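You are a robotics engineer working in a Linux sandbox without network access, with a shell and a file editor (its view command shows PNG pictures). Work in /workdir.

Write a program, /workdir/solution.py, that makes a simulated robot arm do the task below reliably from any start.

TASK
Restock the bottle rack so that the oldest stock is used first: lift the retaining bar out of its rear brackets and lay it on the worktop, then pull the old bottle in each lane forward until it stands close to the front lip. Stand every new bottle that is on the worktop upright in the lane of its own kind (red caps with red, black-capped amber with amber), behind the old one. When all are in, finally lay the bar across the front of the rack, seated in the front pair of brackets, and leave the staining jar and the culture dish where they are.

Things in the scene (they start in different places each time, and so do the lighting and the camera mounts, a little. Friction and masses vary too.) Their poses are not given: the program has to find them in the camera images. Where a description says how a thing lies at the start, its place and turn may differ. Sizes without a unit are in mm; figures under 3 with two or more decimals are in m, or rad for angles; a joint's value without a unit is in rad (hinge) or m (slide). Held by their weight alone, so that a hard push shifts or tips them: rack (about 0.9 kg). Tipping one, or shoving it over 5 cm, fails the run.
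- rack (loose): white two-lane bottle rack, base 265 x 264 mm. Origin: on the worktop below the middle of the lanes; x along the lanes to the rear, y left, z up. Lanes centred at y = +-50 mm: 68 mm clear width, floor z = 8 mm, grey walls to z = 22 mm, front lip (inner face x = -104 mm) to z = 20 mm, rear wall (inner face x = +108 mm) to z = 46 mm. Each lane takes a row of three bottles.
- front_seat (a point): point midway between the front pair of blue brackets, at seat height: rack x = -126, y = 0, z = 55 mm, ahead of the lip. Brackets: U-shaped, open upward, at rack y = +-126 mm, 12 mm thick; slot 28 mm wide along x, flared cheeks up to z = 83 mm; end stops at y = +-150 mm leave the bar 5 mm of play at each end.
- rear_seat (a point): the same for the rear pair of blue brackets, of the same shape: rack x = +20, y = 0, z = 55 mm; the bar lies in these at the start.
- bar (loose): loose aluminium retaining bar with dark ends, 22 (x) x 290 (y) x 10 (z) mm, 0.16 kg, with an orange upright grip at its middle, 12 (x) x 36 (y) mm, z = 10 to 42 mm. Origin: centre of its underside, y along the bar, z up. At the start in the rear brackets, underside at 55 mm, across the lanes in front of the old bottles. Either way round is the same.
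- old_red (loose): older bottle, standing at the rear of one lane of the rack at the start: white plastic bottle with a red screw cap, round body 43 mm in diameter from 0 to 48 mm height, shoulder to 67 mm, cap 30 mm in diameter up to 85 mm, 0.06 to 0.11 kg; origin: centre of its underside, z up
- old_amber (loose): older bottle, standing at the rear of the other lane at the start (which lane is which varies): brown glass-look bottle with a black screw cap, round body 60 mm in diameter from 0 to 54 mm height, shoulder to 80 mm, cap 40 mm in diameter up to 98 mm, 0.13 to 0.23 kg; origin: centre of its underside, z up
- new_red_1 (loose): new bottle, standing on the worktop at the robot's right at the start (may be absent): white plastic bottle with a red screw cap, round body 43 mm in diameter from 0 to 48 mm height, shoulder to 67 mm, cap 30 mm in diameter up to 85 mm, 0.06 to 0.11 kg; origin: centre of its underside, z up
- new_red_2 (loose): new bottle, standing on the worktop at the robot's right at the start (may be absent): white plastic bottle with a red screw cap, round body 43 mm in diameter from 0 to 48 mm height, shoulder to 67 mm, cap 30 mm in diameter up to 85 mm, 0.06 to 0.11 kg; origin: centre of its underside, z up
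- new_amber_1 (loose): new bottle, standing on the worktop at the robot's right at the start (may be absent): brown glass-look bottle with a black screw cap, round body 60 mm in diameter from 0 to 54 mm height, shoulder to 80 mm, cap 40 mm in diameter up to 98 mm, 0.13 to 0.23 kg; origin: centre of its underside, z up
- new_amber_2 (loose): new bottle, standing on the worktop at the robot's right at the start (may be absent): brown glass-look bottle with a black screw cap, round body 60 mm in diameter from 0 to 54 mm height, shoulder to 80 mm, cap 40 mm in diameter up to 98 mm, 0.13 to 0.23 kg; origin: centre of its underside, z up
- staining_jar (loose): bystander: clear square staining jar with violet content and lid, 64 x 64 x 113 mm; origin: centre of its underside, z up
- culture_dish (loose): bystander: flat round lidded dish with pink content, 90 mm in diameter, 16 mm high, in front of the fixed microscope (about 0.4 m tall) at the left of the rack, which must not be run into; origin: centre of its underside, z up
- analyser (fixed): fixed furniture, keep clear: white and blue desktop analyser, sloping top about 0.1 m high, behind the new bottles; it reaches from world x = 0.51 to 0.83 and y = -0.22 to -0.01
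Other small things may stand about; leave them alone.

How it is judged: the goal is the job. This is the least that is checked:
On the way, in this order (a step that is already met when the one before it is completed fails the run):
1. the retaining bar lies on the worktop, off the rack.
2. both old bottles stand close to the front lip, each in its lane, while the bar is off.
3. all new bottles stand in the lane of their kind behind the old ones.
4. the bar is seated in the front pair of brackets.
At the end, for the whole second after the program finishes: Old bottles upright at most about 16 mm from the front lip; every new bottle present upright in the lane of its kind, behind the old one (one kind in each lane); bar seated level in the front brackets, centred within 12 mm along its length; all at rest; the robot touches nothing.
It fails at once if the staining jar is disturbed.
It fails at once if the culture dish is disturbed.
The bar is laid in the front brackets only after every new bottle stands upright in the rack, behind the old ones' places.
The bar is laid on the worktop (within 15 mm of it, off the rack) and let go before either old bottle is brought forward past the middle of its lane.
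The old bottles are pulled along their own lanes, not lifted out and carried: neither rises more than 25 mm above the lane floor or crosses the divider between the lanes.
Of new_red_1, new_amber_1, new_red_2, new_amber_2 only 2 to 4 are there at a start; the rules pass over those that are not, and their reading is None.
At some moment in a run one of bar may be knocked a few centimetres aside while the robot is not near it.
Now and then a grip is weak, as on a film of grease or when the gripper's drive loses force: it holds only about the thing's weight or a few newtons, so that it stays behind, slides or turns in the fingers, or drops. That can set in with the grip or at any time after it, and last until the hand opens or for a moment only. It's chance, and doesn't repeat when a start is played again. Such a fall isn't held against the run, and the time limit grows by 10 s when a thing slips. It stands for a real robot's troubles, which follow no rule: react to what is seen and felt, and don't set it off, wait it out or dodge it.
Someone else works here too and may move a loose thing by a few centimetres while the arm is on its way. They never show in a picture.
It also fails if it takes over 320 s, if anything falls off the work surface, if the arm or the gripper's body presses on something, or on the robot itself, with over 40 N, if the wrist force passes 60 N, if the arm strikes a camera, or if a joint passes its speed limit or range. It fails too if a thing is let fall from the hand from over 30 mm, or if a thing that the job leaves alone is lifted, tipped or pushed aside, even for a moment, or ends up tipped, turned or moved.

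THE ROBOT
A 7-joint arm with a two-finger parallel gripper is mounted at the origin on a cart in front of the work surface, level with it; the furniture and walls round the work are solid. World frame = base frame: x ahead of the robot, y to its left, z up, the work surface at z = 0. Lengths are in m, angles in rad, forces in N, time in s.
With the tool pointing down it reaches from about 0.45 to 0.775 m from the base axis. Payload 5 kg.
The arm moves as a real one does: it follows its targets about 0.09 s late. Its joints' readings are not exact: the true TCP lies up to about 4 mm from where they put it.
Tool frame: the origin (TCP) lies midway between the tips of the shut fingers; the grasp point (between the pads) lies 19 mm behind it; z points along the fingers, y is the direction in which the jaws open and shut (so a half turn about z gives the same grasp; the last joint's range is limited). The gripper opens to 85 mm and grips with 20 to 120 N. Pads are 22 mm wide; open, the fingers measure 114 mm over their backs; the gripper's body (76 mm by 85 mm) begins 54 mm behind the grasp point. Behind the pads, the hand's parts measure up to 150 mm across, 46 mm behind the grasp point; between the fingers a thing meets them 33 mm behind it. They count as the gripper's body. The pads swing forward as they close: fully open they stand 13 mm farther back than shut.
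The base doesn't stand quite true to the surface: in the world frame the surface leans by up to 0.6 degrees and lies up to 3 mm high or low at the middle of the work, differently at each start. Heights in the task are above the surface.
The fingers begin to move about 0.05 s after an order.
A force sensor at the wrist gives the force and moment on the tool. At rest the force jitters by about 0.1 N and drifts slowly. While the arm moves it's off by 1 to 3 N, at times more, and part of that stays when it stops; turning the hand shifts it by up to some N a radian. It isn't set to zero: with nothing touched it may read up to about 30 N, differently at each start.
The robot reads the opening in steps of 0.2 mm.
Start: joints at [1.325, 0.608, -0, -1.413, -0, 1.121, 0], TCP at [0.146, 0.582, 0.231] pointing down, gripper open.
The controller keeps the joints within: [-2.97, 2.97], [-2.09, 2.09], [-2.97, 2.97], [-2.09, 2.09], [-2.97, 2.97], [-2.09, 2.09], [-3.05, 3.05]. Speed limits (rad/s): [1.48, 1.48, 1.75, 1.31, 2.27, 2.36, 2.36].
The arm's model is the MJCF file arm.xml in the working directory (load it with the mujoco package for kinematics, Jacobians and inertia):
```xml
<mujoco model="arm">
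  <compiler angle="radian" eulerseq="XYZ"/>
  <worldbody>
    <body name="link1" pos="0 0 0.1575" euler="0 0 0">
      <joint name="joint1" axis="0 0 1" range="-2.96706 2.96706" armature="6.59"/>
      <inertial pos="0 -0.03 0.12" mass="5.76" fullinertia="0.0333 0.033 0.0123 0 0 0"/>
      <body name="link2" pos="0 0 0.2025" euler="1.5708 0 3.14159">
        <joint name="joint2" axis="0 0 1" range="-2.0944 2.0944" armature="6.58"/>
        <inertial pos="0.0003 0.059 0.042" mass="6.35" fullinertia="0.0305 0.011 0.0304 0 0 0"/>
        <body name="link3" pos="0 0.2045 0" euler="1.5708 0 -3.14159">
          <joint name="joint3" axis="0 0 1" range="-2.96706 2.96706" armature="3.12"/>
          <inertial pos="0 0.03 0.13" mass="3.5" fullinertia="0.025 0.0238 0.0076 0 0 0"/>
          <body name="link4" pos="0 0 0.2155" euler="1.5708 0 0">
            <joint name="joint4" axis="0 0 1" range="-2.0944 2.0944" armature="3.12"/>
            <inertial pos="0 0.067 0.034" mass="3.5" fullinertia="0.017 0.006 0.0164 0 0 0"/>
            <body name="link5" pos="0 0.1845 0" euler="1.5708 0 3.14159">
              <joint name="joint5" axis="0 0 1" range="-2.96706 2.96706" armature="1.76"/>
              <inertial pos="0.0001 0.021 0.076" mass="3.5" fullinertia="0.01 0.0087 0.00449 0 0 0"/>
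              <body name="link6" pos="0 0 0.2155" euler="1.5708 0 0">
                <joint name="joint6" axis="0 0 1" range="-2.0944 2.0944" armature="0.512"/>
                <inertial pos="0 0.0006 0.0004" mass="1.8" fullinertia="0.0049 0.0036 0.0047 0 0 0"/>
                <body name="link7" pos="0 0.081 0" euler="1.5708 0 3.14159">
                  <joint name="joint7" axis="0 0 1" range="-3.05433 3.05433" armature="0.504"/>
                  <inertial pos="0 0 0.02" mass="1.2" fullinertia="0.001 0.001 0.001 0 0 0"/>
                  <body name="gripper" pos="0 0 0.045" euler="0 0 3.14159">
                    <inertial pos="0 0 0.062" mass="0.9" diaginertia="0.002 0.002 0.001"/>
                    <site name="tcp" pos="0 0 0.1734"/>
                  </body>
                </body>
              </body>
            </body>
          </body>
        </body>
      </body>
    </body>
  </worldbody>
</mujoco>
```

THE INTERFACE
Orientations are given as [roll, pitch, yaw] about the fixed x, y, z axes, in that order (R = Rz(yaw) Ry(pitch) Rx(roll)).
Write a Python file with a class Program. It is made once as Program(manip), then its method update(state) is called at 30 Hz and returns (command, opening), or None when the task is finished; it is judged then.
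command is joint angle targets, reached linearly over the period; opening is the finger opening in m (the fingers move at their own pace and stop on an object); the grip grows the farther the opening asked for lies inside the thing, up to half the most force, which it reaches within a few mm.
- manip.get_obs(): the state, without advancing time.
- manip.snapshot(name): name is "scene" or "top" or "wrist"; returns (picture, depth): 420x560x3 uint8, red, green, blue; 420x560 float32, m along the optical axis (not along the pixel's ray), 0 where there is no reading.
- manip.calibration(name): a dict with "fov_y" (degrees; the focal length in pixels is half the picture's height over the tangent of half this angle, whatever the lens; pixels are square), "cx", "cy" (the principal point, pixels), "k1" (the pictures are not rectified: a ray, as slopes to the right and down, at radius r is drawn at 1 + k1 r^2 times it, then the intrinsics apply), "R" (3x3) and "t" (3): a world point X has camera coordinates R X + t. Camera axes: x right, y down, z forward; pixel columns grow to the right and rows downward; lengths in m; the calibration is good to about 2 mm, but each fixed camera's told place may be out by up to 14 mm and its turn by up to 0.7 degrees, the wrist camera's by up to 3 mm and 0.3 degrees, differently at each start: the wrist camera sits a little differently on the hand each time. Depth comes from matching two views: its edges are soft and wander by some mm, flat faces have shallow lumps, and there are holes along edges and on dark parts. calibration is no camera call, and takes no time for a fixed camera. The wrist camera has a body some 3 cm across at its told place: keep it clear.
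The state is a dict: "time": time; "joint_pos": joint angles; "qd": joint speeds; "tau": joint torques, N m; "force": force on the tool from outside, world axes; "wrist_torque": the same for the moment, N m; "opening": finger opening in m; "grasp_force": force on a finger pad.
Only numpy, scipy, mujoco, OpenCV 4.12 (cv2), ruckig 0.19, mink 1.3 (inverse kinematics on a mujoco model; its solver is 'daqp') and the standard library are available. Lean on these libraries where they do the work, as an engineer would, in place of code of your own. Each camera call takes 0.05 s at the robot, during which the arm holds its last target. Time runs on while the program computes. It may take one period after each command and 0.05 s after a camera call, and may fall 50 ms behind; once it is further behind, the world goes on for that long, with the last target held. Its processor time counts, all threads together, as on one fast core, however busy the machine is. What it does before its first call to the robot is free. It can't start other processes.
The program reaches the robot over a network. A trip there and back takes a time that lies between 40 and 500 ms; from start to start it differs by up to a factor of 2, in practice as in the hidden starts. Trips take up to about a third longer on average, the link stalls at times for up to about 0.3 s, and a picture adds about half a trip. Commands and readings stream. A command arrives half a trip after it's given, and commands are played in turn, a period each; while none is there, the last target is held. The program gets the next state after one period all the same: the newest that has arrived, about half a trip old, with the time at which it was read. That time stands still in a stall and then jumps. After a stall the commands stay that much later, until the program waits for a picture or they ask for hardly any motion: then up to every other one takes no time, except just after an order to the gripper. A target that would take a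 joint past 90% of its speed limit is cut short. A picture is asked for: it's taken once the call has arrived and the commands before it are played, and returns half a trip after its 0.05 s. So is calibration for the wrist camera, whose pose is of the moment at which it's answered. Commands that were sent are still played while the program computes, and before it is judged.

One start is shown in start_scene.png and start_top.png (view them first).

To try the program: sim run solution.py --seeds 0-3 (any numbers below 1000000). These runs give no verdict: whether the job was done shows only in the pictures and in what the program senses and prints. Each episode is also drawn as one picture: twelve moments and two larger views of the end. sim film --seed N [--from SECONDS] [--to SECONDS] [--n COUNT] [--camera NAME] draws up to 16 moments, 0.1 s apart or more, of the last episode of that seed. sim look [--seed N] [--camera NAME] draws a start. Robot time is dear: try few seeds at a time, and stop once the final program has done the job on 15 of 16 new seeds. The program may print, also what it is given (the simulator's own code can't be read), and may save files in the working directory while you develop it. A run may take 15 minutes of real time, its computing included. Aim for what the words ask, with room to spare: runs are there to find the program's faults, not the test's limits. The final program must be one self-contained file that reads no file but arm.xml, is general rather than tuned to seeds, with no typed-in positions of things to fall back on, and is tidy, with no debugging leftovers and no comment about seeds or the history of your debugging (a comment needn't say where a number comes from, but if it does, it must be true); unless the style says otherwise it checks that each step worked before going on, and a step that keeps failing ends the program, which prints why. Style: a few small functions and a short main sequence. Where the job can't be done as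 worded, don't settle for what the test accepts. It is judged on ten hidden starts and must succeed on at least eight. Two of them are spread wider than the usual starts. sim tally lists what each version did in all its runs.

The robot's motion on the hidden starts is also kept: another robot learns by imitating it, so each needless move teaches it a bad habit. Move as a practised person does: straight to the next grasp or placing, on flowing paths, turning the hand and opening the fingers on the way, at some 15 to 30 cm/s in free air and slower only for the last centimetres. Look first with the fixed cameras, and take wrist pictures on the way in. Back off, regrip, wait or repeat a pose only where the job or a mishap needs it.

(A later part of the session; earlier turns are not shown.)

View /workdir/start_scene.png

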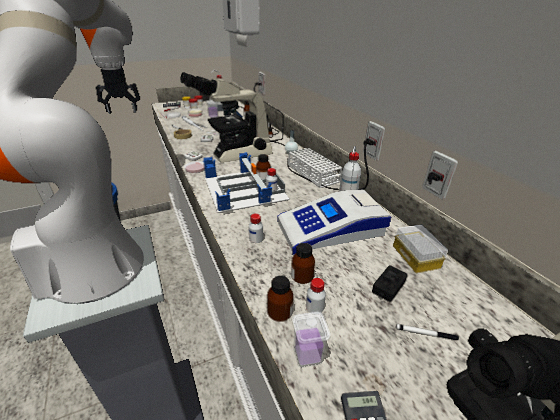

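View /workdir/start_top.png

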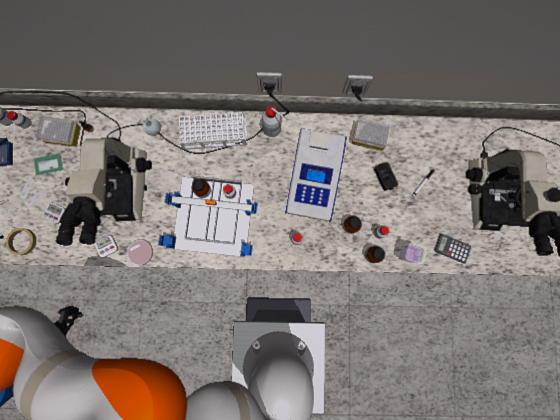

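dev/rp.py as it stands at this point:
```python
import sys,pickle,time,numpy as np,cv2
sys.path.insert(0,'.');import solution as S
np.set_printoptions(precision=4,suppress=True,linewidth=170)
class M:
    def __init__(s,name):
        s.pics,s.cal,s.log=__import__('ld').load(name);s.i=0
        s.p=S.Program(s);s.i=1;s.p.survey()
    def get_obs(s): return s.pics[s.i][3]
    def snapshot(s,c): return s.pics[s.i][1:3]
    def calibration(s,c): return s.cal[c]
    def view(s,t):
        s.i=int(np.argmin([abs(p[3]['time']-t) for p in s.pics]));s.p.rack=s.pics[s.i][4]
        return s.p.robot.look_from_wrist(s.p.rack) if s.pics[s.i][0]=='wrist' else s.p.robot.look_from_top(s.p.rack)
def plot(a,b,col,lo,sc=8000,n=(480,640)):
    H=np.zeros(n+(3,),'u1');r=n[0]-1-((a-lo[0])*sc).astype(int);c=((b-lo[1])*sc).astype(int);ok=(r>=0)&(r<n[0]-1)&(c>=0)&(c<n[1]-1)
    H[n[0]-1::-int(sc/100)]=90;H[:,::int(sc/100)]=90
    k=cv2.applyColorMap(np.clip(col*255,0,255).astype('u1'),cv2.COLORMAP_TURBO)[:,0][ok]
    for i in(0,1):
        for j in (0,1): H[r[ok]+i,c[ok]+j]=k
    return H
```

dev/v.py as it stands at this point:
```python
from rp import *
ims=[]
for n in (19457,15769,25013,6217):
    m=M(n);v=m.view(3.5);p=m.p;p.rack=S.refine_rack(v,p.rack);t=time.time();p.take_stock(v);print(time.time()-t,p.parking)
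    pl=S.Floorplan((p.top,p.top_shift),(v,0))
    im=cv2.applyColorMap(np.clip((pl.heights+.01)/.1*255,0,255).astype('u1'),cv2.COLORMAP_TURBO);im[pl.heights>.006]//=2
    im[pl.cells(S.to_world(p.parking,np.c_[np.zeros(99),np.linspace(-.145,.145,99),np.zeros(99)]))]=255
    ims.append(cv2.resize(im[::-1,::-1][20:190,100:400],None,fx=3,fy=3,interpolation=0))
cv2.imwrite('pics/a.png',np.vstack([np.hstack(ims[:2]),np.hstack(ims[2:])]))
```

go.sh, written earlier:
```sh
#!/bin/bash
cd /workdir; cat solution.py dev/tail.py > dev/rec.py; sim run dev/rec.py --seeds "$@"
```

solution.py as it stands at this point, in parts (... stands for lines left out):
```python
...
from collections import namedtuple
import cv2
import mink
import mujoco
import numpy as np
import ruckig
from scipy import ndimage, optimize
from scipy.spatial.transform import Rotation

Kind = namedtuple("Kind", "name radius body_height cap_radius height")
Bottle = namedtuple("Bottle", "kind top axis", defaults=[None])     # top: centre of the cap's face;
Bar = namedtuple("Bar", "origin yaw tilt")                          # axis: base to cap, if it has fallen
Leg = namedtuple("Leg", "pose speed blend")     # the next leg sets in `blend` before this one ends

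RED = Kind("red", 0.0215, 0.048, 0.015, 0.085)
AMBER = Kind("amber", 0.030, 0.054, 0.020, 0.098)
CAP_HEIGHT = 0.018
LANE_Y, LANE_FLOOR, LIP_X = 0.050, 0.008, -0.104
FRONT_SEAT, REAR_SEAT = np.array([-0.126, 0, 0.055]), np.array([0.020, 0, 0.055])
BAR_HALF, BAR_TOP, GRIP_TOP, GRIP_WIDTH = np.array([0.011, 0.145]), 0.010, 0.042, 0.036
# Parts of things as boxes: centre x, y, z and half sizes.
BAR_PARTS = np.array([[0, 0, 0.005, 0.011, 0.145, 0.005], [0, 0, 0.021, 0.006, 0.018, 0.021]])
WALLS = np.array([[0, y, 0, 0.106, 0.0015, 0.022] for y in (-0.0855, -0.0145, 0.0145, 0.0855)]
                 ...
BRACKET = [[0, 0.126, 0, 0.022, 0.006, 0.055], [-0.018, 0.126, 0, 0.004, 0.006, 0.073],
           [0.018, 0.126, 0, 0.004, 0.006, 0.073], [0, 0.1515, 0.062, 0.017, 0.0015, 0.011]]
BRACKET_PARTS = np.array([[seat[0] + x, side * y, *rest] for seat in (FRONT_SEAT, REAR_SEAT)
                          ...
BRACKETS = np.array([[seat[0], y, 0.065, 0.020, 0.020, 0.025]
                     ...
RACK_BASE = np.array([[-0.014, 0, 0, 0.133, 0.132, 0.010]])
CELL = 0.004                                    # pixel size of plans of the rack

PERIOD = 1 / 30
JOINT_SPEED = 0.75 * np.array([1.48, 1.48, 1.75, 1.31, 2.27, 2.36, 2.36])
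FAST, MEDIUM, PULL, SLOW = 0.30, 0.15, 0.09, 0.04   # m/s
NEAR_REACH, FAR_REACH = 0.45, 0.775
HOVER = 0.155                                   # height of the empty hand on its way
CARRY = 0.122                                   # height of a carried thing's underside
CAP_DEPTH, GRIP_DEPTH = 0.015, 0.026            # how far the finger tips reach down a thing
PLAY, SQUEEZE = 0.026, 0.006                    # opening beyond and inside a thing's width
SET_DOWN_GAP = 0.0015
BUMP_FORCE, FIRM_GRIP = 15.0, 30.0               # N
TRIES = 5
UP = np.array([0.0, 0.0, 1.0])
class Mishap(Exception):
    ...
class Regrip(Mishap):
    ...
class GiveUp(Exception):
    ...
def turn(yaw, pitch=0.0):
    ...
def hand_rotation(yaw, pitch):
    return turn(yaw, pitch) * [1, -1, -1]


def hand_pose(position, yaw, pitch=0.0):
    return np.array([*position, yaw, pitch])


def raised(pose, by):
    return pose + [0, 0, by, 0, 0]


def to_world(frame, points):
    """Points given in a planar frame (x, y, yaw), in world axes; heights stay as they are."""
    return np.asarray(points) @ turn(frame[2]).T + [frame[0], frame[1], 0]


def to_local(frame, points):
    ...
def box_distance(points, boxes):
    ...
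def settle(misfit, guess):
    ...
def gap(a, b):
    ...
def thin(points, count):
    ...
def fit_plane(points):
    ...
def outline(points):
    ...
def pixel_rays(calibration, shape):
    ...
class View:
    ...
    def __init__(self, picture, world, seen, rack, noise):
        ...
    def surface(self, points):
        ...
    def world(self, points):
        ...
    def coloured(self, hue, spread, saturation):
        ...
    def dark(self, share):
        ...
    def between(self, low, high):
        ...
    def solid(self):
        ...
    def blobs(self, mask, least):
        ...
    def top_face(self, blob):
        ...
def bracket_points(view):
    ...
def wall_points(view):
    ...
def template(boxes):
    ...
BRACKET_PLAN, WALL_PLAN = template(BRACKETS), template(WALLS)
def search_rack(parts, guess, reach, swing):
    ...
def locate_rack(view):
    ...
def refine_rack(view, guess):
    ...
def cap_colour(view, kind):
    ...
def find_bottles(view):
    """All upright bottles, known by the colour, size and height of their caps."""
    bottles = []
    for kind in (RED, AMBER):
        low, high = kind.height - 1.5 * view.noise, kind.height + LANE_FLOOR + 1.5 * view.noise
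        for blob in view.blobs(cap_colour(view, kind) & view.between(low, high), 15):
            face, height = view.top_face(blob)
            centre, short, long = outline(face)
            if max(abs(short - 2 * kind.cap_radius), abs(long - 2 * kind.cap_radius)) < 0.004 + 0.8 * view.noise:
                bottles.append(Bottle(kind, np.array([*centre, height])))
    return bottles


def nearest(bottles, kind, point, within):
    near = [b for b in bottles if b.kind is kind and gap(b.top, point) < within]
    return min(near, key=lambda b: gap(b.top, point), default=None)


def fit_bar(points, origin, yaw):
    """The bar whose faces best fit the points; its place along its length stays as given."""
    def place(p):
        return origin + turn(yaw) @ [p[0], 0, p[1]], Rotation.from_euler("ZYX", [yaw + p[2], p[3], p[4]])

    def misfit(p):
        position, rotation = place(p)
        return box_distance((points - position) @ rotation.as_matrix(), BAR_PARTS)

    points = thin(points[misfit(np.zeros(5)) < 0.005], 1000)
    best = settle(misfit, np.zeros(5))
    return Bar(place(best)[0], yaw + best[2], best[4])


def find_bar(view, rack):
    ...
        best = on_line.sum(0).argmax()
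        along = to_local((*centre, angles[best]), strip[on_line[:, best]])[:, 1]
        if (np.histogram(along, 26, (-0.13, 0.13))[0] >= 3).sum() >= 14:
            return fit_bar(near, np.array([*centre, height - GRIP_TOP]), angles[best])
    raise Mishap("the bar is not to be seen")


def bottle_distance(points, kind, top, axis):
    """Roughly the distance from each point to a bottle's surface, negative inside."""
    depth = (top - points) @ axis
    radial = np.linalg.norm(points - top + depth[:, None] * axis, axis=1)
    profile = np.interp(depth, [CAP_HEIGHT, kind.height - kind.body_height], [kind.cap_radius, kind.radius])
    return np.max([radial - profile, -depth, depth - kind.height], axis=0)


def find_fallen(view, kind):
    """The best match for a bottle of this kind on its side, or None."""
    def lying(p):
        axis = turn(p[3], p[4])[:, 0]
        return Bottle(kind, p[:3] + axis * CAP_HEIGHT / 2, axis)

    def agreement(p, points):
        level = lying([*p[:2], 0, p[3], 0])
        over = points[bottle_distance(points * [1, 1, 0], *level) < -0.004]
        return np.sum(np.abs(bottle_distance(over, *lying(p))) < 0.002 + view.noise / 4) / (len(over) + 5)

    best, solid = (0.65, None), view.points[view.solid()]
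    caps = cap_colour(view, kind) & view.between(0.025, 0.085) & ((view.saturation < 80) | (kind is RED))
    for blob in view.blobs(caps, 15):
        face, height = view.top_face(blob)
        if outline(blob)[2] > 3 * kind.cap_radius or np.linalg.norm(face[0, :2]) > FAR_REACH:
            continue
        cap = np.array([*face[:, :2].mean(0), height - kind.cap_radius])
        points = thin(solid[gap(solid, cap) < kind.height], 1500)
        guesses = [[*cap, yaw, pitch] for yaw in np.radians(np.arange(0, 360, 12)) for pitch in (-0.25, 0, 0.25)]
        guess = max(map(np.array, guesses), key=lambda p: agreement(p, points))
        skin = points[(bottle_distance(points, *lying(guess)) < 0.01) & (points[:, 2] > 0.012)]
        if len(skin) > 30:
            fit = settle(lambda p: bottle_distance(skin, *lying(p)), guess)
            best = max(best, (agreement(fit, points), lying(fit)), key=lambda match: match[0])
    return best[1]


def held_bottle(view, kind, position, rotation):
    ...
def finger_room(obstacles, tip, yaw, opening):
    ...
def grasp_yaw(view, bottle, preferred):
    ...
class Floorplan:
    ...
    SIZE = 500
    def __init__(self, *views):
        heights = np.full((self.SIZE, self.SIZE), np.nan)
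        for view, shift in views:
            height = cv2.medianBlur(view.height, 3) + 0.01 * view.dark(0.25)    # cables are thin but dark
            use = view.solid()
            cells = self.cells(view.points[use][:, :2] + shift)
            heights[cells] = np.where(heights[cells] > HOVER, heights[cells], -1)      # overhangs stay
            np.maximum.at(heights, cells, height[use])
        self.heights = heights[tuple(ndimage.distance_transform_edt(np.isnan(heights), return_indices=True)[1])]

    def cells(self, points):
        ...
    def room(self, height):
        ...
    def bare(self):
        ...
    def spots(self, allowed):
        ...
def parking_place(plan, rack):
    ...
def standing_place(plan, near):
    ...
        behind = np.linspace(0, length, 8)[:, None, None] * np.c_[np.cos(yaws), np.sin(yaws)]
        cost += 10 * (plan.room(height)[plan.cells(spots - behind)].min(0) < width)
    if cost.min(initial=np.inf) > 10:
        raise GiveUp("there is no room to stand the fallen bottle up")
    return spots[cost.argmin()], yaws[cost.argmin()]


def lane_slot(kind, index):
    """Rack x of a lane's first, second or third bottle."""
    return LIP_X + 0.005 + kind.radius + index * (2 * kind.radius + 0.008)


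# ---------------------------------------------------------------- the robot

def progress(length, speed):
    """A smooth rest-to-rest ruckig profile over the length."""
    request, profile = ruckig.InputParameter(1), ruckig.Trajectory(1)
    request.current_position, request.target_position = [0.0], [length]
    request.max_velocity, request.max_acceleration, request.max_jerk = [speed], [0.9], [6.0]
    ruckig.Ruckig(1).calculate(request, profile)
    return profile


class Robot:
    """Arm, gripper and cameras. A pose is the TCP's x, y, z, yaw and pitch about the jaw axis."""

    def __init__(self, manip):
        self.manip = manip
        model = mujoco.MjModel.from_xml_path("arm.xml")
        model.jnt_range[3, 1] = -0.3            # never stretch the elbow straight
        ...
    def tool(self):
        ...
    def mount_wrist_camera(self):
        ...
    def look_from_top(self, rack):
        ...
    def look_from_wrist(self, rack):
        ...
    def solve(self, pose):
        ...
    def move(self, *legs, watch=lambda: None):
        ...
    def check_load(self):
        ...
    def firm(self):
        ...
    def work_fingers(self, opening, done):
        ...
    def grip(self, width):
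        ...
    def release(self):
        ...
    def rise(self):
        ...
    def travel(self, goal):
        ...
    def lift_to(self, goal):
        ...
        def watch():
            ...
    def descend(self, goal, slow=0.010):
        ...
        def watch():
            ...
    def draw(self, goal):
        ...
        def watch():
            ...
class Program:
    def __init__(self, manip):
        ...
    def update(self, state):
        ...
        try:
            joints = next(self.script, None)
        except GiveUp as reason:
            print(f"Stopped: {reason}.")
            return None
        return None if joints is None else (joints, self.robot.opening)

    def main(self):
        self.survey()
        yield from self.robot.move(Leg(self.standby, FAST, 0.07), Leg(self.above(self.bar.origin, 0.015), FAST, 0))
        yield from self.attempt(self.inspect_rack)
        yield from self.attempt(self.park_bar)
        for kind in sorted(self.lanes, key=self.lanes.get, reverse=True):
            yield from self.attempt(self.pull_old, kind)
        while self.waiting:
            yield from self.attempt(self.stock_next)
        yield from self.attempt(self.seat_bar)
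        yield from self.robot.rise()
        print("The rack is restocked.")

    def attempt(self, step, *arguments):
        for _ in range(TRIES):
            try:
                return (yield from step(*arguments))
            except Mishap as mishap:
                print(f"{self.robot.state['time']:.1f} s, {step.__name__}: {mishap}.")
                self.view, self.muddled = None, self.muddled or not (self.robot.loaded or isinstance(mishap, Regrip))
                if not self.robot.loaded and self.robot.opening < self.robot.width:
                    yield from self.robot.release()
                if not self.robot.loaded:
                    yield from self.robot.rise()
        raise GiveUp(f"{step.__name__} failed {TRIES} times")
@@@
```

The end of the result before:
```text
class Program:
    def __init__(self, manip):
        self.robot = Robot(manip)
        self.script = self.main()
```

```bash
cd /workdir; python - <<'E'
s=open('solution.py').read()
def rep(a,b):
    global s
    assert s.count(a)==1,a
    s=s.replace(a,b)
def between(a,b,new):
    global s
    i=s.index(a);j=s.index(b,i) if b else len(s)
    s=s[:i]+new+s[j:]
between('Bottle = namedtuple','Leg = namedtuple','''Bottle = namedtuple("Bottle", "kind top axis", defaults=[None])     # centre of cap; base-to-cap if fallen
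Bar = namedtuple("Bar", "origin angles")        # angles: yaw, pitch, roll
''')
between("def turn","def to_world",'''def turn(yaw, pitch=0.0, roll=0.0):
    return Rotation.from_euler("ZYX", [yaw, pitch, roll]).as_matrix()


def hand_rotation(*angles):
    return turn(*angles) * [1, -1, -1]


def hand_pose(position, yaw, pitch=0.0, roll=0.0):
    """The TCP's place and the hand's turn away from pointing straight down; pitch is about the jaw axis."""
    return np.array([*position, yaw, pitch, roll])


def raised(pose, by):
    return pose + [0, 0, by, 0, 0, 0]


''')
rep('''"""Arm, gripper and cameras. A pose is the TCP's x, y, z, yaw and pitch about the jaw axis."""''','"""Arm, gripper and cameras."""')
rep("HOVER = 0.155","HOVER = 0.160")
between("def fit_bar","def bottle_distance",'''def fit_bar(points, guess):
    """The bar whose faces best fit the points; its place along its length stays as guessed."""
    def bar(p):
        return Bar(guess.origin + turn(*guess.angles) @ [p[0], 0, p[1]], guess.angles + p[2:])

    def misfit(p):
        return box_distance((points - bar(p).origin) @ turn(*bar(p).angles), BAR_PARTS)

    points = thin(points[misfit(np.zeros(5)) < 0.005], 1000)
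    return bar(settle(misfit, np.zeros(5)))


def orange(view, brightness):
    return view.coloured(15, 8, 140) & ~view.dark(brightness) & view.between(0.02, 0.22)


def find_bar(view, rack):
    """The bar, known by its orange grip and the long flat strip below that."""
    yaws, rolls = np.mgrid[-90:90:2, -12:13:2].reshape(2, -1) * np.pi / 180
    angles = np.c_[rack[2] + yaws, 0 * yaws, rolls]
    turns = Rotation.from_euler("ZYX", angles).as_matrix().astype(np.float32)
    for blob in view.blobs(orange(view, 0.42), 100):
        face = blob[blob[:, 2] > np.percentile(blob[:, 2], 95) - 0.008]
        centre, short, long = outline(face)
        if abs(long - GRIP_WIDTH) > 0.006 or short > 0.018:
            continue
        top = np.array([*centre, np.percentile(face[gap(face, centre) < 0.008][:, 2], 70)])
        near = view.points[view.solid() & view.between(max(top[2] - 0.065, 0.005), top[2] + 0.005)]
        near = near[gap(near, top) < BAR_HALF[1] - 0.01]
        near = near[box_distance(to_local(rack, near), RACK_BASE) > 0.002]
        local = (thin(near, 1000) - top).astype(np.float32) @ turns
        on_strip = (np.abs(local[..., 0]) < BAR_HALF[0]) & (np.abs(local[..., 2] + GRIP_TOP - BAR_TOP) < 0.0025)
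        best = on_strip.sum(1).argmax()
        if np.count_nonzero(np.histogram(local[best, on_strip[best], 1], 26, (-0.13, 0.13))[0]) >= 14:
            return fit_bar(near, Bar(top - turns[best, :, 2] * GRIP_TOP, angles[best]))
    raise Mishap("the bar is not to be seen")


''')
between("    def main(self)",None,'''    def main(self):
        self.survey()
        yield from self.robot.move(Leg(self.standby, FAST, 0.07), Leg(above(self.bar.origin, self.rack[2]), FAST, 0))
        yield from self.attempt(self.park_bar)
        for kind in sorted(self.lanes, key=self.lanes.get, reverse=True):
            yield from self.attempt(self.pull_old, kind)
        while self.waiting:
            yield from self.attempt(self.stock_next)
        yield from self.attempt(self.seat_bar)
        yield from self.robot.rise()
        print("The rack is restocked.")

    def attempt(self, step, *arguments):
        """Run a step; after a mishap free the hand, unless it still has its load, and try again."""
        robot = self.robot
        for _ in range(TRIES):
            try:
                return (yield from step(*arguments))
            except Mishap as mishap:
                print(f"{robot.state['time']:.1f} s, {step.__name__}: {mishap}.")
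                if not robot.loaded:
                    if robot.opening < robot.width:
                        yield from robot.release()
                    yield from robot.rise()
                    if not isinstance(mishap, Regrip):
                        yield from self.survey_again()
        raise GiveUp(f"{step.__name__} failed {TRIES} times")

    # Keeping track of things

    def survey(self):
        """Find the rack and the new bottles in the top camera."""
        self.top, self.top_shift = self.robot.look_from_top(None), np.zeros(3)
        self.rack = locate_rack(self.top)
        self.bar = Bar(to_world(self.rack, REAR_SEAT), np.array([self.rack[2], 0, 0]))
        self.waiting = self.loose_bottles()
        self.wanted = {kind: 1 + sum(b.kind is kind for b in self.waiting) for kind in KINDS}
        self.stocked, self.lanes, self.old, self.parking = dict.fromkeys(KINDS, 0), {}, {}, None
        # Halfway to the rack and close to the base, the arm clears the microscope and hides nothing.
        self.standby = (self.robot.pose + above(self.bar.origin, self.rack[2])) / 2
        self.standby[:2] *= NEAR_REACH / np.linalg.norm(self.standby[:2])

    def loose_bottles(self):
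        """The bottles that the top view shows on the worktop at the rack's right, the nearest first."""
        bottles = [Bottle(b.kind, b.top + self.top_shift) for b in find_bottles(self.top)]
        return sorted((b for b in bottles if to_local(self.rack, b.top)[1] < -0.13), key=lambda b: gap(b.top, self.rack))

    def inspect_rack(self, view):
        """From the first wrist view: the top camera's error, which lane is which, and room for the bar."""
        rack = refine_rack(view, self.rack)
        shift = np.array([*(rack - self.rack)[:2], 0])
        self.rack, self.top_shift = rack, self.top_shift + shift
        self.waiting = self.loose_bottles()
        for kind in KINDS:
            self.old[kind] = nearest(find_bottles(view), kind, to_world(rack, [0.08, 0, 0]), 0.1).top
            self.lanes[kind] = LANE_Y * np.sign(to_local(rack, self.old[kind])[1])
        self.parking = parking_place(Floorplan((self.top, self.top_shift), (view, 0)), rack)

    def survey_again(self):
        """Stand back and find out from the top camera where the bar and the bottles have got to."""
        yield from self.robot.travel(self.standby)
        self.top = self.robot.look_from_top(self.rack)
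        grips = [blob for blob in self.top.blobs(orange(self.top, 0.7), 8) if in_reach(blob[0])]
        if grips:
            self.bar = Bar(max(grips, key=len).mean(0) + self.top_shift, self.bar.angles)
        upright = [Bottle(b.kind, b.top + self.top_shift) for b in find_bottles(self.top)]
        if not all(self.stocked.values()):
            for kind in self.lanes:
                lane = to_world(self.rack, [0, self.lanes[kind], 0])
                self.old[kind] = min((b.top for b in upright if b.kind is kind), key=lambda top: gap(top, lane),
                                     default=self.old[kind])
            return
        standing, fallen = [], []
        for kind in KINDS:
            strays, self.stocked[kind] = [b for b in upright if b.kind is kind], 0
            while any(placed := [gap(b.top, self.slot(kind)) < 0.012 for b in strays]):
                strays.pop(placed.index(True))
                self.stocked[kind] += 1
            if not self.stocked[kind]:
                raise GiveUp(f"the old {kind.name} bottle no longer stands at the front")
            standing += strays
            if self.stocked[kind] + len(strays) < self.wanted[kind]:
                bottle = find_fallen(self.top, kind)
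                if bottle is None:
                    raise GiveUp(f"a {kind.name} bottle is lost")
                fallen.append(bottle._replace(top=bottle.top + self.top_shift))
        self.waiting = sorted(standing + fallen, key=lambda b: gap(b.top, self.rack))

    def slot(self, kind):
        """Where the underside of the lane's next bottle belongs."""
        x = LIP_X + 0.005 + kind.radius + self.stocked[kind] * (2 * kind.radius + 0.008)
        return to_world(self.rack, [x, self.lanes[kind], LANE_FLOOR])

    def look(self):
        return self.robot.look_from_wrist(self.rack)

    def hover(self, point, yaw, width):
        """Go above the point, opening the fingers for a thing of this width on the way, and look."""
        self.robot.opening = width + PLAY
        yield from self.robot.travel(above(point, yaw))
        return self.look()

    # The bar

    def park_bar(self):
        yield from self.move_bar(lambda: (to_world(self.parking, [0, 0, 0]), self.parking[2]), on_rack=False)

    def seat_bar(self):
        yield from self.move_bar(lambda: (to_world(self.rack, FRONT_SEAT), self.rack[2]), on_rack=True)

    def move_bar(self, place, on_rack):
        """Take the bar to place(), an origin and a yaw, lay it down and check that it lies there."""
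        robot, tip = self.robot, GRIP_TOP - GRIP_DEPTH
        carry = robot.travel if robot.loaded else robot.lift_to
        if not robot.loaded:
            view = yield from self.hover(self.bar.origin, self.bar.angles[0], GRIP_WIDTH)
            if self.parking is None:
                self.inspect_rack(view)
            self.bar = origin, angles = find_bar(view, self.rack)
            yield from robot.descend(hand_pose(view.world(origin) + turn(*angles) @ UP * tip, *angles))
            yield from robot.grip(GRIP_WIDTH)
        origin, yaw = place()
        yield from carry(above(origin, yaw, CARRY + tip))
        view = self.look()
        robot.check_load()
        if on_rack:
            self.rack = refine_rack(view, self.rack)
        held, (origin, yaw) = find_bar(view, self.rack), place()
        position, rotation = robot.tool()
        righting = turn(yaw) @ turn(*held.angles).T
        goal = view.world(origin) + UP * SET_DOWN_GAP + righting @ (position - view.world(held.origin))
        angles = Rotation.from_matrix(righting @ rotation * [1, -1, -1]).as_euler("ZYX")
        yield from robot.descend(hand_pose(goal, *angles), slow=0.022 if on_rack else 0.010)
        yield from robot.release()
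        self.bar = find_bar(self.look(), self.rack)
        error = self.bar.origin - origin
        if abs(error[2]) > 0.003 or np.linalg.norm(error) > 0.009 or abs(self.bar.angles[2]) > 0.02:
            raise Regrip("the bar does not lie where it should")

    # The bottles

    def grip_cap(self, view, top, kind, yaw):
        yield from self.robot.descend(hand_pose(view.world(top) - UP * CAP_DEPTH, yaw))
        yield from self.robot.grip(2 * kind.cap_radius)

    def let_go(self, kind):
        """Release the bottle and check that it stands in its slot."""
        yield from self.robot.release()
        slot = self.slot(kind)
        error = nearest(find_bottles(self.look()), kind, slot, 0.03).top - slot - UP * kind.height
        if np.linalg.norm(error) > 0.007 or abs(error[2]) > 0.003:
            raise Regrip(f"the {kind.name} bottle does not stand in its place")
        self.stocked[kind] += 1

    def pull_old(self, kind):
        robot = self.robot
        view = yield from self.hover(self.old[kind], self.rack[2], 2 * kind.cap_radius)
        self.rack = refine_rack(view, self.rack)
        top = nearest(find_bottles(view), kind, self.old[kind], 0.09).top
        try:
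            yield from self.grip_cap(view, top, kind, self.rack[2])
            goal = view.world(self.slot(kind)) + UP * (kind.height - CAP_DEPTH + SET_DOWN_GAP)
            yield from robot.draw(hand_pose(goal, self.rack[2]))
            yield from self.let_go(kind)
        finally:
            robot.loaded, self.old[kind] = False, robot.pose[:3]

    def stock_next(self):
        """Take the next new bottle to its lane; after the last one, check that none is left."""
        if not self.waiting:
            return
        robot, kind = self.robot, self.waiting[0].kind
        if self.stocked[kind] == 3:
            raise GiveUp(f"the {kind.name} lane is full")
        carry = robot.travel if robot.loaded else robot.lift_to
        if not robot.loaded:
            yield from self.fetch()
        yield from carry(above(self.slot(kind), self.rack[2], CARRY + kind.height - CAP_DEPTH))
        view = self.look()
        robot.check_load()
        self.rack = refine_rack(view, self.rack)
        base, pitch = held_bottle(view, kind, *robot.tool())
        goal = view.world(self.slot(kind)) + UP * SET_DOWN_GAP - hand_rotation(self.rack[2], pitch) @ base
        yield from robot.descend(hand_pose(goal, self.rack[2], pitch), slow=0.016)
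        self.waiting[0] = Bottle(kind, self.slot(kind) + UP * kind.height)
        yield from self.let_go(kind)
        self.waiting.pop(0)
        if not self.waiting:
            self.top = robot.look_from_top(self.rack)
            self.waiting = self.loose_bottles()

    def fetch(self):
        """Grip the first waiting bottle by its cap, with the fingers clear of its neighbours."""
        if self.waiting[0].axis is not None:
            self.waiting[0] = yield from self.stand_up(self.waiting[0])
        kind, top, _ = self.waiting[0]
        yaw = grasp_yaw(self.top, Bottle(kind, top - self.top_shift), self.rack[2])
        view = yield from self.hover(top, yaw, 2 * kind.cap_radius)
        self.waiting[0] = bottle = nearest(find_bottles(view), kind, top, 0.06)
        yield from self.grip_cap(view, bottle.top, kind, grasp_yaw(view, bottle, yaw))

    def stand_up(self, fallen):
        """Grip a fallen bottle's cap from above, lay the hand over until it is upright, and stand it down."""
        robot, kind = self.robot, fallen.kind
        view = yield from self.hover(fallen.top, self.rack[2], 2 * kind.cap_radius)
        fallen = find_fallen(view, kind)
        if fallen is None:
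            raise Mishap(f"the fallen {kind.name} bottle is not to be seen")
        spot, yaw = standing_place(Floorplan((self.top, self.top_shift), (view, 0)), fallen.top)
        cap, bearing = view.world(fallen.top), np.arctan2(fallen.top[1], fallen.top[0])
        heading = (np.arctan2(fallen.axis[1], fallen.axis[0]) - bearing + np.pi) % (2 * np.pi) - np.pi + bearing
        yield from robot.descend(hand_pose(cap - 0.005 * fallen.axis - 0.006 * UP, heading, 0.25))
        yield from robot.grip(2 * kind.cap_radius)
        position, rotation = robot.tool()
        axis, base = fallen.axis @ rotation, (cap - kind.height * fallen.axis - position) @ rotation
        pitch = max(np.arctan2(-axis[0], -axis[2]), -1.15)
        laid_over = hand_rotation(yaw, pitch)
        rim = kind.radius * np.linalg.norm((laid_over @ axis)[:2])
        goal = hand_pose(view.world(np.array([*spot, rim + 0.004])) - laid_over @ base, yaw, pitch)
        try:
            yield from robot.lift_to(above(goal, yaw, HOVER + 0.01))
            yield from robot.move(Leg(raised(goal, 0.08), MEDIUM, 0))
            yield from robot.descend(goal)
        except Mishap as mishap:
            raise GiveUp(f"standing a bottle up failed: {mishap}") if robot.loaded else mishap
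        yield from robot.release()
        yield from robot.move(Leg(raised(goal, 0.08), FAST, 0.02), Leg(above(spot, yaw), FAST, 0))
        return Bottle(kind, np.array([*spot, kind.height]))
''')
rep("CAP_HEIGHT = 0.018","KINDS, CAP_HEIGHT = (RED, AMBER), 0.018")
rep("for kind in (RED, AMBER):","for kind in KINDS:")
rep("def raised(",'''def above(point, yaw, level=HOVER):
    return hand_pose([*point[:2], level], yaw)


def raised(''')
rep("def thin(",'''def in_reach(point):
    return np.linalg.norm(point[:2]) < FAR_REACH + 0.03


def thin(''')
rep("np.linalg.norm(face[0, :2]) > FAR_REACH","not in_reach(face[0])")
rep("""            if max(abs(short - 2 * kind.cap_radius), abs(long - 2 * kind.cap_radius)) < 0.004 + 0.8 * view.noise:
""","""            misfit = max(abs(short - 2 * kind.cap_radius), abs(long - 2 * kind.cap_radius))
            if misfit < 0.004 + 0.8 * view.noise and in_reach(centre):
""")
rep("""    return min(near, key=lambda b: gap(b.top, point), default=None)""","""    if not near:
        raise Mishap(f"the {kind.name} bottle is not to be seen")
    return min(near, key=lambda b: gap(b.top, point))""")
rep("view.points[use][:, :2] + shift","view.points[use] + shift")
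between("def lane_slot","# ---------------------------------------------------------------- the robot","")
open('solution.py','w').write(s)
E
cat > dev/v.py <<'E'
from rp import *
import glob
for f in sorted(glob.glob('data/run_*')):
  m=M(f[9:-4]);print(f,[b.kind.name for b in m.p.waiting],[S.find_fallen(m.p.top,k) for k in S.KINDS])
  for p in m.pics[2:]:
    t=p[3]['time'];v=m.view(t);t0=time.time();r=m.p.rack
    try: b=S.find_bar(v,r)
    except S.Mishap: continue
    if t<13 or t>m.pics[-1][3]['time']-9: print('  ',round(t,1),'%.2f'%(time.time()-t0),m.p.robot.tool()[0],S.to_local(r,b.origin),b.angles-[r[2],0,0])
E
OMP_NUM_THREADS=1 python dev/v.py
```

```text
data/run_20368.pkl ['red', 'amber'] [None, Bottle(kind=Kind(name='amber', radius=0.03, body_height=0.054, cap_radius=0.02, height=0.098), top=array([0.5445, 0.1052, 0.047 ]), axis=array([-0.0938, -0.9802,  0.1745]))]
   3.7 0.15 [0.5639 0.2596 0.17  ] [ 0.0178 -0.0097  0.0547] [ 0.003   0.0097 -0.    ]
   7.4 0.08 [0.6939 0.25   0.1409] [0.1524 0.0141 0.1208] [ 0.0004  0.0089 -0.0029]
   9.2 0.11 [0.6937 0.25   0.0217] [ 0.1518  0.0142 -0.0002] [-0.0001  0.0059 -0.0003]
   11.2 0.06 [0.6192 0.293  0.155 ] [ 0.1489  0.0145 -0.0001] [ 0.0023  0.0062 -0.0004]
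   44.5 0.07 [0.5305 0.2077 0.0958] [ 0.1285  0.0061 -0.0002] [ 0.0128  0.0182 -0.0005]
   46.4 0.06 [0.6934 0.2496 0.1549] [ 0.1296  0.0062 -0.    ] [0.014  0.0061 0.0004]
   50.6 0.06 [0.4144 0.2739 0.141 ] [-0.1255  0.      0.1211] [-0.0001  0.0107  0.0029]
   52.2 0.08 [0.4128 0.273  0.0764] [-0.1261  0.0001  0.0547] [-0.0002  0.011   0.0003]
data/run_22242.pkl ['red', 'amber', 'amber'] [None, None]
   3.5 0.12 [0.6037 0.2328 0.17  ] [-0.    -0.     0.055] [ 0.0139  0.0109 -0.    ]
   7.0 0.04 [0.7139 0.242  0.1408] [0.1514 0.0029 0.1264] [ 0.0012  0.0091 -0.0005]
   8.7 0.06 [0.7143 0.2421 0.0161] [ 0.1516  0.0033 -0.0002] [-0.0004  0.0109 -0.0004]
   10.4 0.05 [0.6305 0.2813 0.1551] [ 0.1502  0.0037 -0.    ] [-0.0009  0.0057 -0.0004]
   44.7 0.07 [0.6258 0.2823 0.2079] [ 0.1244 -0.0219 -0.    ] [-0.003  -0.0212 -0.0005]
   46.4 0.07 [0.625  0.282  0.0911] [ 0.125  -0.0214  0.    ] [ 0.0028 -0.0036  0.0003]
   47.8 0.13 [0.714  0.2417 0.1549] [ 0.126  -0.0227  0.    ] [0.0027 0.0151 0.    ]
   52.0 0.10 [0.4377 0.2159 0.141 ] [-0.1262  0.      0.1251] [-0.0004  0.0058  0.0032]
   53.5 0.07 [0.4361 0.2153 0.0724] [-0.1262 -0.0003  0.055 ] [-0.0003  0.0076  0.0002]
data/run_2815.pkl ['amber', 'amber', 'red', 'red'] [None, None]
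   3.3 0.63 [0.5492 0.2414 0.17  ] [0.0313 0.008  0.0549] [0.0014 0.0039 0.0003]
   7.2 0.13 [0.6335 0.193  0.155 ] [0.0163 0.0094 0.0547] [ 0.0253  0.0053 -0.0016]
   11.7 0.15 [0.6387 0.1998 0.155 ] [0.0153 0.0126 0.0547] [0.0386 0.0027 0.    ]
   14.1 0.10 [0.6201 0.2095 0.155 ] [0.0142 0.0164 0.0548] [ 0.058   0.0043 -0.0004]
data/run_28884.pkl ['amber', 'amber', 'red', 'red'] [None, None]
   3.2 0.23 [0.5296 0.2122 0.17  ] [ 0.018  -0.0138  0.0552] [-0.0313  0.0002 -0.0001]
   6.7 0.07 [0.6739 0.198  0.1408] [ 0.1648 -0.016   0.1184] [-0.001  -0.0211  0.0012]
   8.3 0.07 [0.6731 0.1979 0.0241] [ 0.1639 -0.0158 -0.0001] [-0.0001  0.0004  0.0001]
   10.1 0.06 [0.5792 0.2545 0.155 ] [ 0.1626 -0.0155 -0.    ] [ 0.0012  0.003  -0.0001]
   58.1 0.04 [0.6739 0.1979 0.1549] [ 0.1735 -0.0636 -0.    ] [-0.0007 -0.0071  0.0006]
   62.5 0.06 [0.3831 0.1821 0.141 ] [-0.1258  0.0001  0.127 ] [-0.0009 -0.0009  0.0043]
   64.1 0.07 [0.3825 0.182  0.0705] [-0.1262 -0.      0.0552] [-0.0013  0.0028  0.0001]
data/run_31933.pkl ['amber', 'red'] [None, None]
   3.6 0.05 [0.5959 0.285  0.17  ] [ 0.0032 -0.0067  0.0551] [-0.0006  0.008  -0.0008]
   7.6 0.05 [0.5789 0.2794 0.155 ] [0.0173 0.0023 0.0551] [-0.0014  0.0074 -0.0003]
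   10.7 0.05 [0.7059 0.266  0.1408] [ 0.1476 -0.0012  0.1235] [-0.0011  0.0087 -0.0017]
   12.5 0.06 [0.7048 0.2661 0.019 ] [ 0.1462 -0.0009 -0.0002] [ 0.0006  0.0077 -0.0007]
   45.8 0.05 [0.7059 0.2657 0.155 ] [ 0.1456 -0.0021 -0.0001] [ 0.0022  0.0052 -0.0001]
   49.8 0.06 [0.4347 0.2865 0.141 ] [-0.1257 -0.0001  0.1225] [-0.0026  0.0094  0.0021]
   51.7 0.07 [0.4327 0.2859 0.075 ] [-0.1261 -0.0003  0.0551] [-0.0001  0.0078  0.0004]
data/run_4271.pkl ['amber', 'amber', 'red', 'red'] [None, None]
   3.7 0.05 [0.5843 0.1947 0.17  ] [ 0.012  -0.0113  0.055 ] [ 0.0075  0.0074 -0.    ]
   7.2 0.05 [0.7019 0.166  0.1409] [ 0.147  -0.0082  0.1207] [ 0.0033  0.0037 -0.0006]
   8.8 0.07 [0.7021 0.1659 0.0218] [ 0.1471 -0.0079 -0.0002] [-0.0004 -0.0002 -0.0007]
   10.6 0.05 [0.6357 0.2303 0.155 ] [ 0.1456 -0.0082 -0.    ] [-0.0001 -0.0088 -0.0003]
   56.8 0.05 [0.702  0.1659 0.1549] [ 0.1668  0.0205 -0.0001] [-0.0085  0.0016 -0.0003]
   61.2 0.06 [0.4303 0.2008 0.141 ] [-0.1259  0.0001  0.1233] [0.0028 0.0037 0.0036]
   62.9 0.07 [0.4293 0.1997 0.0742] [-0.1261  0.0001  0.055 ] [-0.0001  0.003  -0.0006]
data/run_4595.pkl ['red', 'red'] [None, None]
   3.2 0.09 [0.525  0.2814 0.17  ] [ 0.0158 -0.0073  0.055 ] [0.0048 0.013  0.0005]
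   6.8 0.05 [0.6619 0.2419 0.1408] [ 0.1646 -0.0215  0.1238] [-0.0014  0.0092 -0.0024]
   8.3 0.06 [0.6618 0.2421 0.0187] [ 0.1645 -0.0212 -0.0001] [ 0.0001  0.004  -0.0006]
   10.1 0.04 [0.5782 0.3221 0.155 ] [ 0.1635 -0.0213 -0.    ] [0.0024 0.0137 0.0004]
   37.2 0.05 [0.53   0.3279 0.1949] [ 0.1637 -0.0218 -0.0002] [ 0.0043  0.016  -0.0008]
   38.9 0.08 [0.5294 0.3278 0.0814] [ 0.1642 -0.0218 -0.0001] [ 0.0017  0.0045 -0.0002]
   40.5 0.05 [0.6619 0.2415 0.155 ] [ 0.164  -0.0224 -0.0001] [ 0.0047 -0.0062 -0.0007]
   44.4 0.06 [0.3754 0.2933 0.141 ] [-0.1257  0.      0.1222] [-0.0009  0.0135  0.0022]
   45.9 0.06 [0.374  0.292  0.0754] [-0.1261  0.0002  0.0549] [-0.0006  0.0109 -0.0009]
data/run_6624.pkl ['red', 'amber', 'red'] [None, Bottle(kind=Kind(name='amber', radius=0.03, body_height=0.054, cap_radius=0.02, height=0.098), top=array([0.6424, 0.1613, 0.034 ]), axis=array([ 0.9288, -0.3703, -0.0158]))]
   3.7 0.07 [0.5877 0.2317 0.17  ] [0.0182 0.0104 0.0548] [ 0.0078  0.0037 -0.0001]
   7.2 0.04 [0.7139 0.262  0.1408] [0.1514 0.0082 0.1235] [-0.0053  0.0096 -0.001 ]
   8.8 0.06 [0.7144 0.262  0.019 ] [ 0.1517  0.008  -0.0002] [-0.0009  0.0081  0.0004]
   10.6 0.08 [0.6294 0.2959 0.1551] [ 0.1488  0.008  -0.0001] [ 0.0016 -0.012  -0.0002]
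   53.8 0.05 [0.7138 0.2614 0.1549] [ 0.179   0.0399 -0.0001] [-0.0017 -0.0033 -0.0003]
   58.6 0.06 [0.4376 0.2301 0.141 ] [-0.1258  0.0001  0.1232] [-0.0013  0.0118  0.0019]
   60.2 0.07 [0.4361 0.2289 0.0743] [-0.1262  0.0002  0.0548] [-0.0005  0.0167 -0.0002]
```

```bash
cd /workdir; python - <<'E'
s=open('solution.py').read()
def rep(a,b):
    global s
    assert s.count(a)==1,a
    s=s.replace(a,b)
rep("""        except Mishap as mishap:
            raise GiveUp(f"standing a bottle up failed: {mishap}") if robot.loaded else mishap
        yield from robot.release()
""","""            yield from robot.release()
        finally:
            robot.loaded = False
""")
rep("""    for blob in view.blobs(caps, 15):
        face, height = view.top_face(blob)
        if outline(blob)[2] > 3 * kind.cap_radius or not in_reach(face[0]):
            continue
        cap = np.array([*face[:, :2].mean(0), height - kind.cap_radius])
""","""    warm = view.points[view.coloured(6, 12, 80) & view.between(0.02, 0.1)]      # red cap or brown body
    for blob in view.blobs(caps, 15):
        face, height = view.top_face(blob)
        cap = np.array([*face[:, :2].mean(0), height - kind.cap_radius])
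        if outline(blob)[2] > 3 * kind.cap_radius or not in_reach(cap) or np.sum(gap(warm, cap) < 0.035) < 10:
            continue
""")
rep("""    def seat_bar(self):
""","""    def seat_bar(self):
        if self.waiting:
            raise GiveUp("a bottle has been knocked out of its place")
""")
open('solution.py','w').write(s)
E
cat > dev/tip.py <<'E'

_B2 = Program
class Program(_B2):
    tipped=False
    def fetch(s):
        if not s.tipped and len(s.waiting)==1:
            s.tipped=True
            r=s.robot;k,top,_=s.waiting[0]
            v=yield from s.hover(top,0,-0.026)
            top=v.world(nearest(find_bottles(v),k,top,.06).top)
            a=np.random.default_rng(int(abs(s.rec.cal['top']['t'][0])*1e6)).choice([1.2,1.57,1.9])
            d=np.array([np.cos(a),np.sin(a),0]);print('tip',k.name,top,a)
            yield from r.travel(above(top-d*.045,0))
            yield from r.move(Leg(hand_pose(top-d*.045-UP*.012,0),FAST,0),Leg(hand_pose(top+d*.035-UP*.012,0),.25,0))
            r.opening=.06
            raise Mishap('tipped')
        yield from _B2.fetch(s)
E
sed -i 's/cat solution.py dev\/tail.py/cat solution.py dev\/tail.py $X/' dev/go.sh; X=dev/tip.py dev/go.sh 20-23
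```

```text
seed 20: ran (53.86 s, 0.95 s of it while the program computed)
  : {'wrist_N': 19.82, 'joint_speed': 0.76}; upsets: ['new_red_1 was moved 26 mm at 26.7 s']
  printed:
    run 14418
   WEAK w=35 at 5.58 (+0.31) dz 0.007 dxy 0.000 for 0.03 gf 5.1 opened
   grips [59, 60, 59, 60, 59, 58]
    5.9 s, park_bar: the grip went weak.
    48.6 s, stock_next: the red bottle is not to be seen.
    Stopped: a red bottle is lost.
seed 21: ran (59.06 s, 1.07 s of it while the program computed)
  : {'wrist_N': 18.63, 'joint_speed': 0.66}; upsets: ['bar knocked at 32.7 s']
  printed:
    run 7577
   WEAK w=28 at 24.07 (+0.30) dz 0.007 dxy 0.000 for 0.03 gf 14.6 opened
   grips [59, 60, 59, 59, 60, 59, 59]
    24.3 s, stock_next: the grip went weak.
    53.9 s, stock_next: the amber bottle is not to be seen.
    Stopped: a amber bottle is lost.
seed 22: ran (65.02 s, 0.85 s of it while the program computed)
  : {'wrist_N': 12.44, 'joint_speed': 0.77}
  printed:
    run 423
   grips [59, 59, 60, 59, 59, 59, 60, 60]
    43.7 s, stock_next: the load slipped out of the fingers.
    59.9 s, stock_next: the amber bottle is not to be seen.
    Stopped: a amber bottle is lost.
seed 23: stopped at 39.09 s: the force at the wrist passed 60 N (39.09 s, 0.79 s of it while the program computed)
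  : {'wrist_N': 60.11, 'joint_speed': 0.53}; upsets: ['new_red_1 was moved 27 mm at 26.6 s', 'bar knocked at 32.9 s']
  printed:
    run 31418
   grips [59, 58, 59, 59, 59]
    19.3 s, pull_old: the grip went weak.
    tip red [ 0.55535823 -0.31994343  0.09198075] 1.57
4 run
seed 23 drawn, picture: /workdir/pics/film_32_23.png
```

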